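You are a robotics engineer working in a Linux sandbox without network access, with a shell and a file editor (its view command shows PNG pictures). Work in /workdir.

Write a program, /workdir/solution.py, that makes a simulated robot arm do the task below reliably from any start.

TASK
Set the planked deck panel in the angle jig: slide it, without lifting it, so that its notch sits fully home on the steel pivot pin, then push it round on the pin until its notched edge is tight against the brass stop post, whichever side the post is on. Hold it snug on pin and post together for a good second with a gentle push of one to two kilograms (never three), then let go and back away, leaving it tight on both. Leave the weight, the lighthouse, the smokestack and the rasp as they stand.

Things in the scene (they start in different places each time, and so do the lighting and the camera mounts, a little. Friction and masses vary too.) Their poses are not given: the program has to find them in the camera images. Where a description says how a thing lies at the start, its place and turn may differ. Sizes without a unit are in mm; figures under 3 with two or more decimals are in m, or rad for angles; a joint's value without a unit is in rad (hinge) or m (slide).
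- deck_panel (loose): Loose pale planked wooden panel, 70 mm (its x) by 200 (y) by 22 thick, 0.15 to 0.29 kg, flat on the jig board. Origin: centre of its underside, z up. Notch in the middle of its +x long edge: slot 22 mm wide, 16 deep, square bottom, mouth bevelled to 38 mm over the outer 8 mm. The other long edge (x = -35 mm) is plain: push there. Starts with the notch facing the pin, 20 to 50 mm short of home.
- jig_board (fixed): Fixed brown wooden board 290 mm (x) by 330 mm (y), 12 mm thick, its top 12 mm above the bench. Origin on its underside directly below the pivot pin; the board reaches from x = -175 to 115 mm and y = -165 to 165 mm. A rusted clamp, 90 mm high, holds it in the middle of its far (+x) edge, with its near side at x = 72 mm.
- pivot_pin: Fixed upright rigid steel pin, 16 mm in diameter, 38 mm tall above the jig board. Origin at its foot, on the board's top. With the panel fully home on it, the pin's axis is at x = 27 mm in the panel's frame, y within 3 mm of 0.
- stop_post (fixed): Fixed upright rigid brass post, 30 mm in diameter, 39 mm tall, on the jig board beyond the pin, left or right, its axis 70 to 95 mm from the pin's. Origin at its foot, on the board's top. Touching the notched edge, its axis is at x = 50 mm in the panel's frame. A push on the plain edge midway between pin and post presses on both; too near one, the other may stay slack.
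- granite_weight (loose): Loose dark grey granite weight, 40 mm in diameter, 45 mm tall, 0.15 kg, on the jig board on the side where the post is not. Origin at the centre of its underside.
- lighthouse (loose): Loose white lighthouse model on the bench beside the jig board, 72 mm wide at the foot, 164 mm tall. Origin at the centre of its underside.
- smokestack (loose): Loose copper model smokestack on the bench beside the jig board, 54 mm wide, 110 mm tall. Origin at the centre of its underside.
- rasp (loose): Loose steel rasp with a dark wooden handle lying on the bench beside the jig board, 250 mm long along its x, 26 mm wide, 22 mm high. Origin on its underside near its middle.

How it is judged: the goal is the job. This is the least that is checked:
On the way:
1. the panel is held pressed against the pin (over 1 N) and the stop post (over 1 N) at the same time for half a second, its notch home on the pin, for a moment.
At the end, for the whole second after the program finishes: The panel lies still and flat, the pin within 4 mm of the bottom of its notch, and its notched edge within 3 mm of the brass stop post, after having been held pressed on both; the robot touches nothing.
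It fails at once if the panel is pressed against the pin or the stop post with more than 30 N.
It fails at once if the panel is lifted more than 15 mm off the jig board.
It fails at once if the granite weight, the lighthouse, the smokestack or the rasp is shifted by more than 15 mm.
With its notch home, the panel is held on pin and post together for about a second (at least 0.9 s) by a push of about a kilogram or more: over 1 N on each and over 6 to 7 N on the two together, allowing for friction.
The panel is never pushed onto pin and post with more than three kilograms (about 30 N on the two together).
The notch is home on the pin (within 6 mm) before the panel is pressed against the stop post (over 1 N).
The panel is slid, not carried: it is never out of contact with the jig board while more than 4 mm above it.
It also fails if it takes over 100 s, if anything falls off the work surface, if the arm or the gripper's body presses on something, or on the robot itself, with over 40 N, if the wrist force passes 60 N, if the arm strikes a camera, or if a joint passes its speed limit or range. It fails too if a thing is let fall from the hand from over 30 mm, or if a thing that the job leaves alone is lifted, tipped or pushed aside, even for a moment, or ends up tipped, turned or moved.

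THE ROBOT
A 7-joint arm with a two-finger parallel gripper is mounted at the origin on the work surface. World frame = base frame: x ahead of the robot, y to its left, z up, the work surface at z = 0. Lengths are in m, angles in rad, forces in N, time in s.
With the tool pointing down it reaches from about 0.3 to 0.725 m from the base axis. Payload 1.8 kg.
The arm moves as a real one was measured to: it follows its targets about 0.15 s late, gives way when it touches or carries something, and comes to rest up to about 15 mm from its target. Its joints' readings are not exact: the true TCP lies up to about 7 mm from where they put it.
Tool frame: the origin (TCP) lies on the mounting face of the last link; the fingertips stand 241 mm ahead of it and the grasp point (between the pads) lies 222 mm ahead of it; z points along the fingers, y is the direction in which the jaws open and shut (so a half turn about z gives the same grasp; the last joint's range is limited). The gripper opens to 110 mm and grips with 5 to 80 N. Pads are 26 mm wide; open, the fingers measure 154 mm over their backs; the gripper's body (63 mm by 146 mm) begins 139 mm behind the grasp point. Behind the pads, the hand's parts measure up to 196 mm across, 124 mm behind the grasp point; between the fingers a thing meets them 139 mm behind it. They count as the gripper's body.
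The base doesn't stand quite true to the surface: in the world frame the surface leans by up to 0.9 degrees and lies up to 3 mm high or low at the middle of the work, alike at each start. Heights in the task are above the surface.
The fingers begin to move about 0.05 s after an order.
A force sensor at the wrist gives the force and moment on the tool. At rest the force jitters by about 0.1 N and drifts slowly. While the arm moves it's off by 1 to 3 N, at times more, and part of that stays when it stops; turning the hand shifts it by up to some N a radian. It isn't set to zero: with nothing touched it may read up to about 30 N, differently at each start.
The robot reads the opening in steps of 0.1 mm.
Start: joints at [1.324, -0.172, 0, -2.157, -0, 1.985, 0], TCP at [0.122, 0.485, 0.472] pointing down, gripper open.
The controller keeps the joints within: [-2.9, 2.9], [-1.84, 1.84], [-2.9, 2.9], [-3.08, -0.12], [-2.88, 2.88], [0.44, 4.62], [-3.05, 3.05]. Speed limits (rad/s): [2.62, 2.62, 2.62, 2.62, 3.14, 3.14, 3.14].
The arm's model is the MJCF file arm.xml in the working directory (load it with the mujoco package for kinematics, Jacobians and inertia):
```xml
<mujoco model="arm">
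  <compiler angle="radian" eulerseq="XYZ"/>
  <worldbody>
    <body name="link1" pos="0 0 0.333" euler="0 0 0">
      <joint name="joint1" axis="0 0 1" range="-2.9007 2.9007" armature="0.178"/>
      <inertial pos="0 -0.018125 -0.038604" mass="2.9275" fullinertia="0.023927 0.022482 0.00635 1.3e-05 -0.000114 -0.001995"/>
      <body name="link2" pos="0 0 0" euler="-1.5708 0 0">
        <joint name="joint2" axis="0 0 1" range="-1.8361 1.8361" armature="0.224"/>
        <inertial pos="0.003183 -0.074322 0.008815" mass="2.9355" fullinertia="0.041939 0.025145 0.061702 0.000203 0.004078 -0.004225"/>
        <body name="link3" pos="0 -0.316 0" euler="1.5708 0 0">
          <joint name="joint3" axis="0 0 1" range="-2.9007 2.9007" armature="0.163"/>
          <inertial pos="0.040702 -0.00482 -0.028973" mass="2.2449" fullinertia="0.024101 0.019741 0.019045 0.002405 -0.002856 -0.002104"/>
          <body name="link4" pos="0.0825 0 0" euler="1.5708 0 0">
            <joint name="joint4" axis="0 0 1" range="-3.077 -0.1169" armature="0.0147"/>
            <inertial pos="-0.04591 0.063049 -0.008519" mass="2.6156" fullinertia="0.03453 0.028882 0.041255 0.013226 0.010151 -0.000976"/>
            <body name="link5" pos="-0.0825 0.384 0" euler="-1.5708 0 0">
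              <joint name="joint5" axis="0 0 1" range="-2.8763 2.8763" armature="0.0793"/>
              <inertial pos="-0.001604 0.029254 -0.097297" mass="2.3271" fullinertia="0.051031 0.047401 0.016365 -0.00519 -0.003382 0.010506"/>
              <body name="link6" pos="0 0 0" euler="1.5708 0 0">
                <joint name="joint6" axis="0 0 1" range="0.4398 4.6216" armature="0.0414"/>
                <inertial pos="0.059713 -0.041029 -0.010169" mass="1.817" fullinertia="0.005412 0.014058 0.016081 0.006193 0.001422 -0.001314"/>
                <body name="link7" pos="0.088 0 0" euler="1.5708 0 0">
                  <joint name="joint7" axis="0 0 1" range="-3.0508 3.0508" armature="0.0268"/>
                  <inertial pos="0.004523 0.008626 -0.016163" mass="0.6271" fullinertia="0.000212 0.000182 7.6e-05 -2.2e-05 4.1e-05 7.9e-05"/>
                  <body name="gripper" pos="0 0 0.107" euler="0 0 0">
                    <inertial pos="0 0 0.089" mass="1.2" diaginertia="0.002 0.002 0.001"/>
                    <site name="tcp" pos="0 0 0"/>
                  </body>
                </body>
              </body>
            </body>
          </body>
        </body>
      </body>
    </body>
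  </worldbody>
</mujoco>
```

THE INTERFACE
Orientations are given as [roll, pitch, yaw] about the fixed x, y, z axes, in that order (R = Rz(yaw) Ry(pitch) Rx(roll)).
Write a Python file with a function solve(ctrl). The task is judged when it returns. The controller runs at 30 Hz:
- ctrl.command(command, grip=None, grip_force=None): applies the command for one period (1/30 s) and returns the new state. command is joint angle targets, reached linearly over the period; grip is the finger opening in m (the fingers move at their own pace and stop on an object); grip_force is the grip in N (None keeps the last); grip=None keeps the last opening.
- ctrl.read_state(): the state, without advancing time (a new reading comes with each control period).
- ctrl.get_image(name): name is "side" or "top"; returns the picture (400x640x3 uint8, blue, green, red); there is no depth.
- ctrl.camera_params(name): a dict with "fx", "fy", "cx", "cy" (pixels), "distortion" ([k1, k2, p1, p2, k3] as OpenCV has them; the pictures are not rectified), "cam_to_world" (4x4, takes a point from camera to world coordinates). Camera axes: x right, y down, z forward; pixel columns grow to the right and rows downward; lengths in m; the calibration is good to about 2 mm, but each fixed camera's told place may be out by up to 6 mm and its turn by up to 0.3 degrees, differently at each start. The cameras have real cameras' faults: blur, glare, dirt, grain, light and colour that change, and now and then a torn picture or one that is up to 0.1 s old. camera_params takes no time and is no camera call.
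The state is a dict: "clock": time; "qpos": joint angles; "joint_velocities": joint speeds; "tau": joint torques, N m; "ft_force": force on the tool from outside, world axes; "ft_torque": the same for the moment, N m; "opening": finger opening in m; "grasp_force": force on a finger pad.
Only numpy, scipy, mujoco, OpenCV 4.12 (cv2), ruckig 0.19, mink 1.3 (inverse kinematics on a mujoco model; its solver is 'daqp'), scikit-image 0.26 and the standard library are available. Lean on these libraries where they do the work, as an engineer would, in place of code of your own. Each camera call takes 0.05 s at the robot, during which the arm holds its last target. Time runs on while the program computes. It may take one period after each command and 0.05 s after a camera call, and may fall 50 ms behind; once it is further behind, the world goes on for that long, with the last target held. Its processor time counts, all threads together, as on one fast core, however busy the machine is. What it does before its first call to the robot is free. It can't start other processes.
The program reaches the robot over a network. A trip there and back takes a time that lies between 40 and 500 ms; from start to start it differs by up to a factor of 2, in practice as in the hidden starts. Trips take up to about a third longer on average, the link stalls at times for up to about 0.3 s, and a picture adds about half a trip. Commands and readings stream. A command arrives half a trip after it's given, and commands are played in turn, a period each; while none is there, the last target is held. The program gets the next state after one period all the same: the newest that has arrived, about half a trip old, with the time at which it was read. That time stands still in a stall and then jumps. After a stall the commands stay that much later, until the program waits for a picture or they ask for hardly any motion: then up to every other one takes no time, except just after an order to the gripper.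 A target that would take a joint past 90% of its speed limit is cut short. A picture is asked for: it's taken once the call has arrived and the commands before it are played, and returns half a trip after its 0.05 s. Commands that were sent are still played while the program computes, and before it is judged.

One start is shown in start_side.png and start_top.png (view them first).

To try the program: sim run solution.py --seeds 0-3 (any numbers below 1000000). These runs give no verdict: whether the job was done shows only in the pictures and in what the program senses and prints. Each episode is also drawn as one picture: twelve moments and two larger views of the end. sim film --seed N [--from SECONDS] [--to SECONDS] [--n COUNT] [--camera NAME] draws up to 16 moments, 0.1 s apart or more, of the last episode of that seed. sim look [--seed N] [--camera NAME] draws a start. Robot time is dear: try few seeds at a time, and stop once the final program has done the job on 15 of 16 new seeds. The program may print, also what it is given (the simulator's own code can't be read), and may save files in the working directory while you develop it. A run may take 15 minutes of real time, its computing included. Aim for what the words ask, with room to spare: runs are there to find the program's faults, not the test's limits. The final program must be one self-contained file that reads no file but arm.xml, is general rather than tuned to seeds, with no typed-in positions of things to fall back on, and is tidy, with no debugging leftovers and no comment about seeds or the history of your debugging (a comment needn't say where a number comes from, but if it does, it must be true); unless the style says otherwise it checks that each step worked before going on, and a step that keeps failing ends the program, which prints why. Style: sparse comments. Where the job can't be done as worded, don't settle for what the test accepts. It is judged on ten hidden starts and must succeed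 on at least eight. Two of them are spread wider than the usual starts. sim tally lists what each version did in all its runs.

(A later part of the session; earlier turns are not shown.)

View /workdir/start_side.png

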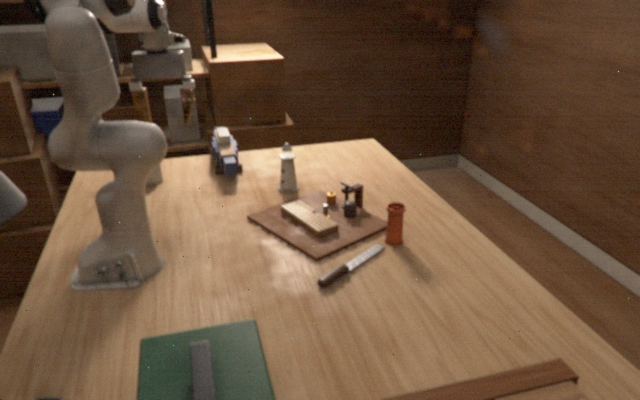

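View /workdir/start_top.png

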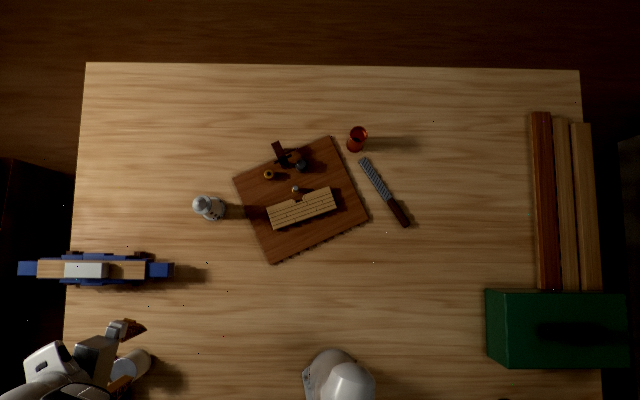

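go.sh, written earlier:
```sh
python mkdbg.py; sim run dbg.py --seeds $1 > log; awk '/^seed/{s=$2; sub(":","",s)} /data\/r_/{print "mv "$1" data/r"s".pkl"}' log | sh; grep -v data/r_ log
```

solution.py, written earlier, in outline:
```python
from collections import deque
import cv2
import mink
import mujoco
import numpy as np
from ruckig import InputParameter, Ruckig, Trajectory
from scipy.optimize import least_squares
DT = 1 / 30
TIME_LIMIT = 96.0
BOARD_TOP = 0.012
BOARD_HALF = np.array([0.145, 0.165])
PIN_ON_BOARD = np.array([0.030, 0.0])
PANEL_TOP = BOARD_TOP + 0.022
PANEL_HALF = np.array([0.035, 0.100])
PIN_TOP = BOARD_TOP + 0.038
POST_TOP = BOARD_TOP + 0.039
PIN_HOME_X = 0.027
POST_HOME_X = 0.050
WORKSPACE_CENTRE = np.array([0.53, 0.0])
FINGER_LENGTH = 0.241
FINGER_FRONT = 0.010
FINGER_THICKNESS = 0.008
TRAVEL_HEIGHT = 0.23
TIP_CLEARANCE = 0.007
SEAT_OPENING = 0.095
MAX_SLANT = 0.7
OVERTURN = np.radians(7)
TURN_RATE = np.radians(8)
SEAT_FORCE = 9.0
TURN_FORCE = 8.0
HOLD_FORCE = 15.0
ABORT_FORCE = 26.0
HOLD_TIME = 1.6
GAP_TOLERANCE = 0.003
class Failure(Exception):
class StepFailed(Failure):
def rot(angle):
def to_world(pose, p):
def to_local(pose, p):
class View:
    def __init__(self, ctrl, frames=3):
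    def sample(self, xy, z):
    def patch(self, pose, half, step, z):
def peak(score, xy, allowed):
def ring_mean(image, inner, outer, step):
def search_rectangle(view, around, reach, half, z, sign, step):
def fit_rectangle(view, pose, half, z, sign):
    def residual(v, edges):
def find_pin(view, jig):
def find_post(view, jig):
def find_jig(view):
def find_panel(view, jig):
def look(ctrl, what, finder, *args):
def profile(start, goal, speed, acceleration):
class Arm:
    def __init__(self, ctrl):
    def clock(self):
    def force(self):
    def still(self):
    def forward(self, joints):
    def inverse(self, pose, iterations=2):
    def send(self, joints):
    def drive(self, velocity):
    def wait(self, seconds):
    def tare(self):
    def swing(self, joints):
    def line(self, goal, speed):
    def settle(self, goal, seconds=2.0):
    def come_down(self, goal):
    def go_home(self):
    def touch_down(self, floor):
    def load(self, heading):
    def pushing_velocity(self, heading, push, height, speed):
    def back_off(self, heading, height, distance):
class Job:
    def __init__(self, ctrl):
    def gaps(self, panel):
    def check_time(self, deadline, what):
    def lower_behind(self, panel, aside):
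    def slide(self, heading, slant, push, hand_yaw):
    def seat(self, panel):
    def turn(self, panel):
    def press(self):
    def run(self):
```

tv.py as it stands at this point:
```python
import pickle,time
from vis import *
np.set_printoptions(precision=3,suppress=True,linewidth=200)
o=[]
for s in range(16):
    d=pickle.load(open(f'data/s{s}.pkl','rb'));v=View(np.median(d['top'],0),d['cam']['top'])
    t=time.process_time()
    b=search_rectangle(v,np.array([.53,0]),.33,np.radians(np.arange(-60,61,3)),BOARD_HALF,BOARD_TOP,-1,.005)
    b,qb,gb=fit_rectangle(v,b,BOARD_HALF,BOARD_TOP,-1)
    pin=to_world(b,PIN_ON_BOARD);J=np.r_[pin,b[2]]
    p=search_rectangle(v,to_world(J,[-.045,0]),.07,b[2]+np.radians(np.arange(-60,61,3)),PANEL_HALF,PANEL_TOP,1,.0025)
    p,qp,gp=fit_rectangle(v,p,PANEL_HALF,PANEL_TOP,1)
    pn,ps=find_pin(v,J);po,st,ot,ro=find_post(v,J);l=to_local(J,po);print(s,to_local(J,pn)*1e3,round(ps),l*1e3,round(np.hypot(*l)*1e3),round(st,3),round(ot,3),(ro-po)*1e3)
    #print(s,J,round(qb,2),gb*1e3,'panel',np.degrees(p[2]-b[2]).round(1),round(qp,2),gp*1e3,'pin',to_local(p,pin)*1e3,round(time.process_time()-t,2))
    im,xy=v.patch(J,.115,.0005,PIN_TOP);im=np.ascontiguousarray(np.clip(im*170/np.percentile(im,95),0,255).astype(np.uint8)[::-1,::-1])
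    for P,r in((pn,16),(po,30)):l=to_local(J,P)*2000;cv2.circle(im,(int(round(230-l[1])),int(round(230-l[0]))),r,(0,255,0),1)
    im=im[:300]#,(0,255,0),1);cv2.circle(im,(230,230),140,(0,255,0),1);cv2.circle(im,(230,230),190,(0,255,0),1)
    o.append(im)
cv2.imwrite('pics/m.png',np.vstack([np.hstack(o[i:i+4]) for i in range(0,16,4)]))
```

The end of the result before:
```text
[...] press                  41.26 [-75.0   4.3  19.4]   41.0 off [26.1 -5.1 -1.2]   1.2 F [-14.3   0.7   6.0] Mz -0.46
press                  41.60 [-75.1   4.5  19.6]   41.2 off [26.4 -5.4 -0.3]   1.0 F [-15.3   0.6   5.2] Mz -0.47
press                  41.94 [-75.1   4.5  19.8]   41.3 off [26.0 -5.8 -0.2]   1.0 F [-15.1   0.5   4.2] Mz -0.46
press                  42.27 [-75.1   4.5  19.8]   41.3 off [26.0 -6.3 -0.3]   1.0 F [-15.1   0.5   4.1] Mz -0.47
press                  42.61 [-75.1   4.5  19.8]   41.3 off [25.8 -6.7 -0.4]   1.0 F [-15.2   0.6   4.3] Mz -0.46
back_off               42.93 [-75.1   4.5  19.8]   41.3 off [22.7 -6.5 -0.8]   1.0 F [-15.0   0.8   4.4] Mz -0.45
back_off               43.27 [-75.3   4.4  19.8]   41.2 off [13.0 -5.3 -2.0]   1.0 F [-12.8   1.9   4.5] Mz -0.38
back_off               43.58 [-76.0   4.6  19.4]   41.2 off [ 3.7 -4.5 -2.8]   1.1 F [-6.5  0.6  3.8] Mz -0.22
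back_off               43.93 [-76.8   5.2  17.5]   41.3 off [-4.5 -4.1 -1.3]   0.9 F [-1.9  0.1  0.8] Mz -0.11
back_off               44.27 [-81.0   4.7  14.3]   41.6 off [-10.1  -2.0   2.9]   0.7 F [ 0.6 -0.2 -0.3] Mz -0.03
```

View /workdir/pics/film_18_6.png

```bash
cd /workdir; cat > st.py <<'E'
import sys,pickle,numpy as np,cv2
from solution import *
np.set_printoptions(precision=1,suppress=True,linewidth=200,floatmode='fixed',sign=' ')
o=[]
for k in sys.argv[1:]:
    L,IM=pickle.load(open(f'data/r{k}.pkl','rb'));J,post=[i[3] for i in IM if i[0]=='the jig'][-1]
    P=[i for i in IM if i[0]=='the panel' and i[3] is not None]
    g=lambda *t:[l for l in L if l[0] in t]
    z0=g('lower_behind/touch_dow')[-1][3][2]
    zs=np.array([l[3][2] for l in g('seat/slide','turn/slide','turn','press/slide','press','back_off','press/back_off')])-z0
    s=g('seat/slide')[-1];es=to_local(P[1][3],s[3][:2])*1e3
    h=g('press');F=np.array([np.r_[l[4][:2]@rot(P[-1][3][2]),l[4][2]] for l in h]);m0=g('press/tare')[-1][5]
    eh=to_local(P[-1][3],h[-1][3][:2])*1e3;lev=(h[-1][5]-m0)[2]/-F[-1,0]*1e3
    T=np.array([np.r_[l[4][:2]@rot(l[3][3]),l[4][2]] for l in g('turn')])
    print(k,'start',to_local(P[0][3],J[:2])*1e3,'seat',to_local(P[1][3],J[:2])*1e3,'end',to_local(P[-1][3],J[:2])*1e3,to_local(P[-1][3],post)*1e3,f'z0 {z0*1e3:.1f} z {zs.min()*1e3:.1f}..{zs.max()*1e3:.1f}')
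    print('    hand@seat',es,'hand@hold',eh,f'over {np.degrees(h[-1][3][3]-P[-1][3][2]):.1f} lever {lev:.0f} open/2 {h[-1][7]*500:.0f}','hold',F.min(0),F.max(0),'turn',T.min(0),T.max(0))
    row=[]
    for p in (P[1],P[-1]):
        v=View.__new__(View);v.image=p[1].astype(np.float32);v.cam=p[2]
        im,_=v.patch(J,.115,.001,.04);row.append(np.clip(im*190/np.percentile(im,95),0,255).astype(np.uint8)[::-1,::-1])
    o.append(np.hstack(row))
while len(o)%4:o.append(o[0]*0)
cv2.imwrite('pics/m.png',np.vstack([np.hstack(o[i:i+4]) for i in range(0,len(o),4)]))
E
sh go.sh 0,9,15,1 ; python st.py 6 0 9 15 1
```

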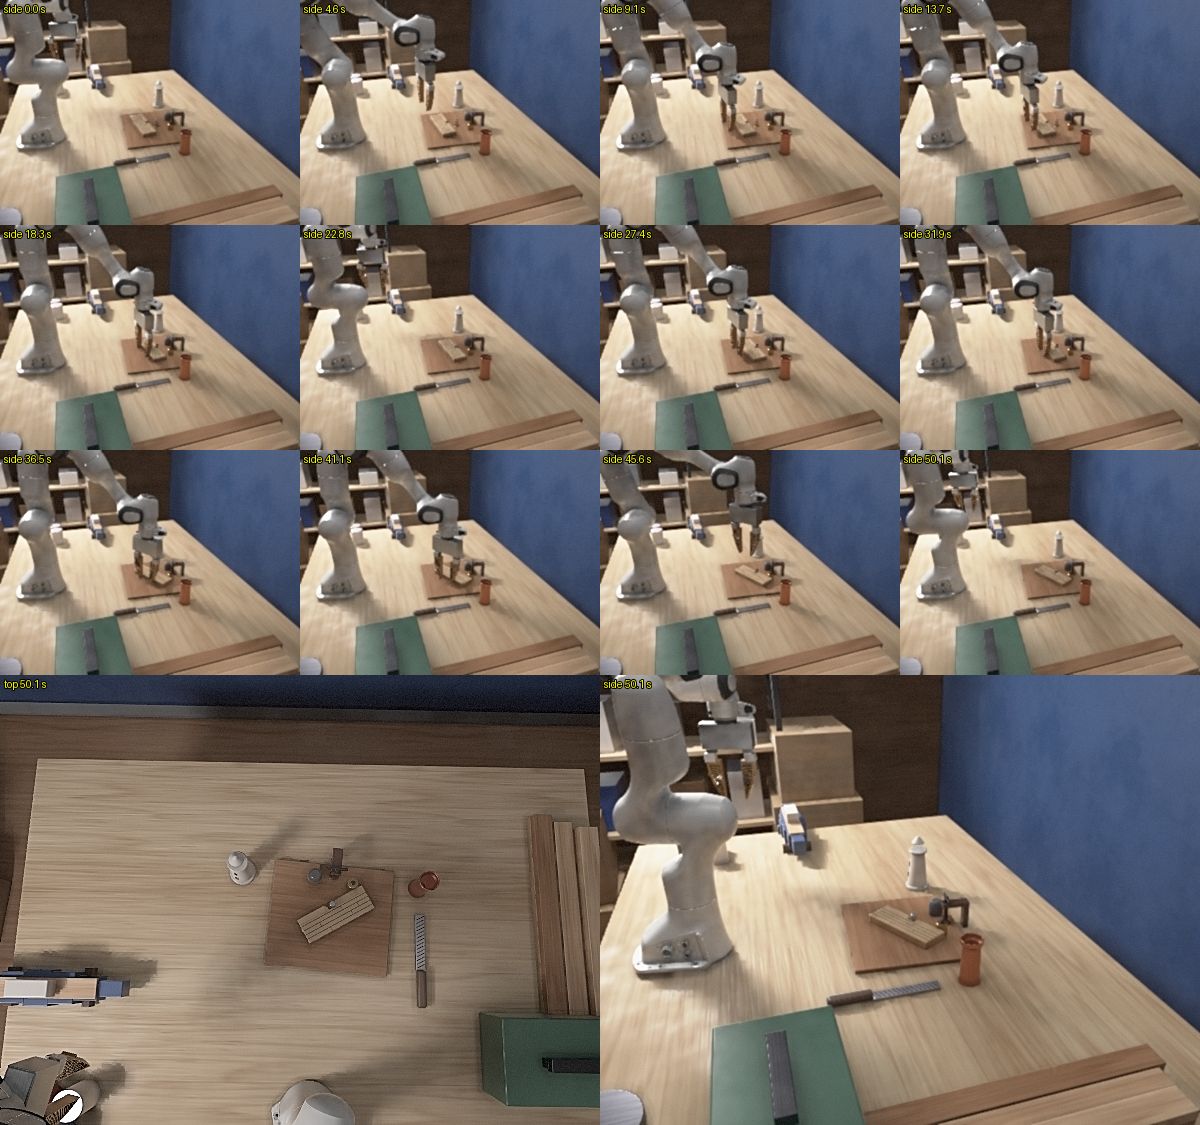

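```text
seed 0: ran (49.0 s, 0.63 s of it while the program computed)
  peaks (forces smoothed over 0.04 s; joint_speed as a share of its limit): {'wrist_N': 15.37, 'joint_speed': 0.58}
  printed:
    0.0 s: 23.9 mm from home on the pin, 61.0 mm from the post
    21.5 s: -1.0 mm from home on the pin, 36.9 mm from the post
    47.1 s: 0.3 mm from home on the pin, 1.6 mm from the post
    Done: the panel is tight on pin and post.
seed 9: ran (49.9 s, 0.54 s of it while the program computed)
  peaks (forces smoothed over 0.04 s; joint_speed as a share of its limit): {'wrist_N': 15.25, 'joint_speed': 0.54}
  printed:
    0.0 s: 36.1 mm from home on the pin, 88.6 mm from the post
    21.0 s: -0.5 mm from home on the pin, 52.4 mm from the post
    48.0 s: -1.5 mm from home on the pin, -0.4 mm from the post
    Done: the panel is tight on pin and post.
seed 15: ran (49.94 s, 0.54 s of it while the program computed)
  peaks (forces smoothed over 0.04 s; joint_speed as a share of its limit): {'wrist_N': 15.19, 'joint_speed': 0.51}
  printed:
    0.0 s: 25.9 mm from home on the pin, 75.9 mm from the post
    20.3 s: -0.3 mm from home on the pin, 50.5 mm from the post
    47.9 s: -0.7 mm from home on the pin, 0.1 mm from the post
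    Done: the panel is tight on pin and post.
seed 1: ran (46.84 s, 0.47 s of it while the program computed)
  peaks (forces smoothed over 0.04 s; joint_speed as a share of its limit): {'wrist_N': 15.67, 'joint_speed': 0.52}
  printed:
    0.0 s: 28.3 mm from home on the pin, 60.4 mm from the post
    20.6 s: 0.0 mm from home on the pin, 31.4 mm from the post
    44.7 s: -0.1 mm from home on the pin, -1.1 mm from the post
    Done: the panel is tight on pin and post.
seed 0 drawn, picture: /workdir/pics/film_22_0.png
seed 1 drawn, picture: /workdir/pics/film_22_1.png
seed 9 drawn, picture: /workdir/pics/film_22_9.png
seed 15 drawn, picture: /workdir/pics/film_22_15.png
4 run
6 start [ 71.2 -20.7] seat [26.4 -2.8] end [26.6 -2.5] [ 50.3 -79.3] z0 10.9 z 1.8..12.6
    hand@seat [-42.6   3.4] hand@hold [-48.5  -6.8] over 6.7 lever -31 open/2 31 hold [-15.3  -1.3   4.0] [-14.2  -0.8   6.0] turn [-10.6  -2.5   1.1] [-7.5  3.9  5.4]
0 start [ 50.9  19.9] seat [ 26.0   3.1] end [ 27.3   2.6] [ 51.6  90.0] z0 12.4 z 1.9..12.4
    hand@seat [-42.3  -6.9] hand@hold [-45.1   5.4] over -7.2 lever 34 open/2 36 hold [-15.0   0.3   4.3] [-14.0   0.6   4.7] turn [-9.6 -4.0  1.4] [-7.7  0.9  5.9]
9 start [ 63.1   0.8] seat [26.5 -0.8] end [ 25.5   3.6] [ 49.6  88.2] z0 14.0 z 1.6..11.9
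    hand@seat [-50.7  -0.8] hand@hold [-49.1   2.5] over -7.1 lever 34 open/2 34 hold [-15.0   0.9   3.0] [-14.0   1.3   3.9] turn [-10.6  -2.9  -1.5] [-4.3 -0.7  5.5]
15 start [ 52.9 -15.1] seat [ 26.7   1.1] end [ 26.3   2.9] [ 50.1  79.8] z0 12.6 z 1.9..11.5
    hand@seat [-42.7  11.9] hand@hold [-45.7   6.3] over -7.0 lever 31 open/2 31 hold [-15.2  -0.5   0.8] [-14.1  -0.3   1.6] turn [-8.3 -2.5  0.0] [-7.4  0.3  3.1]
1 start [55.3 -7.8] seat [27.0 -0.5] end [26.9 -3.2] [ 48.9 -78.7] z0 12.2 z 1.6..12.3
    hand@seat [-44.3   3.8] hand@hold [-52.7  -5.3] over 5.6 lever -26 open/2 30 hold [-15.0  -0.8   4.4] [-14.0  -0.5   5.7] turn [-9.9 -1.7  1.5] [-7.2  2.8  4.6]
```

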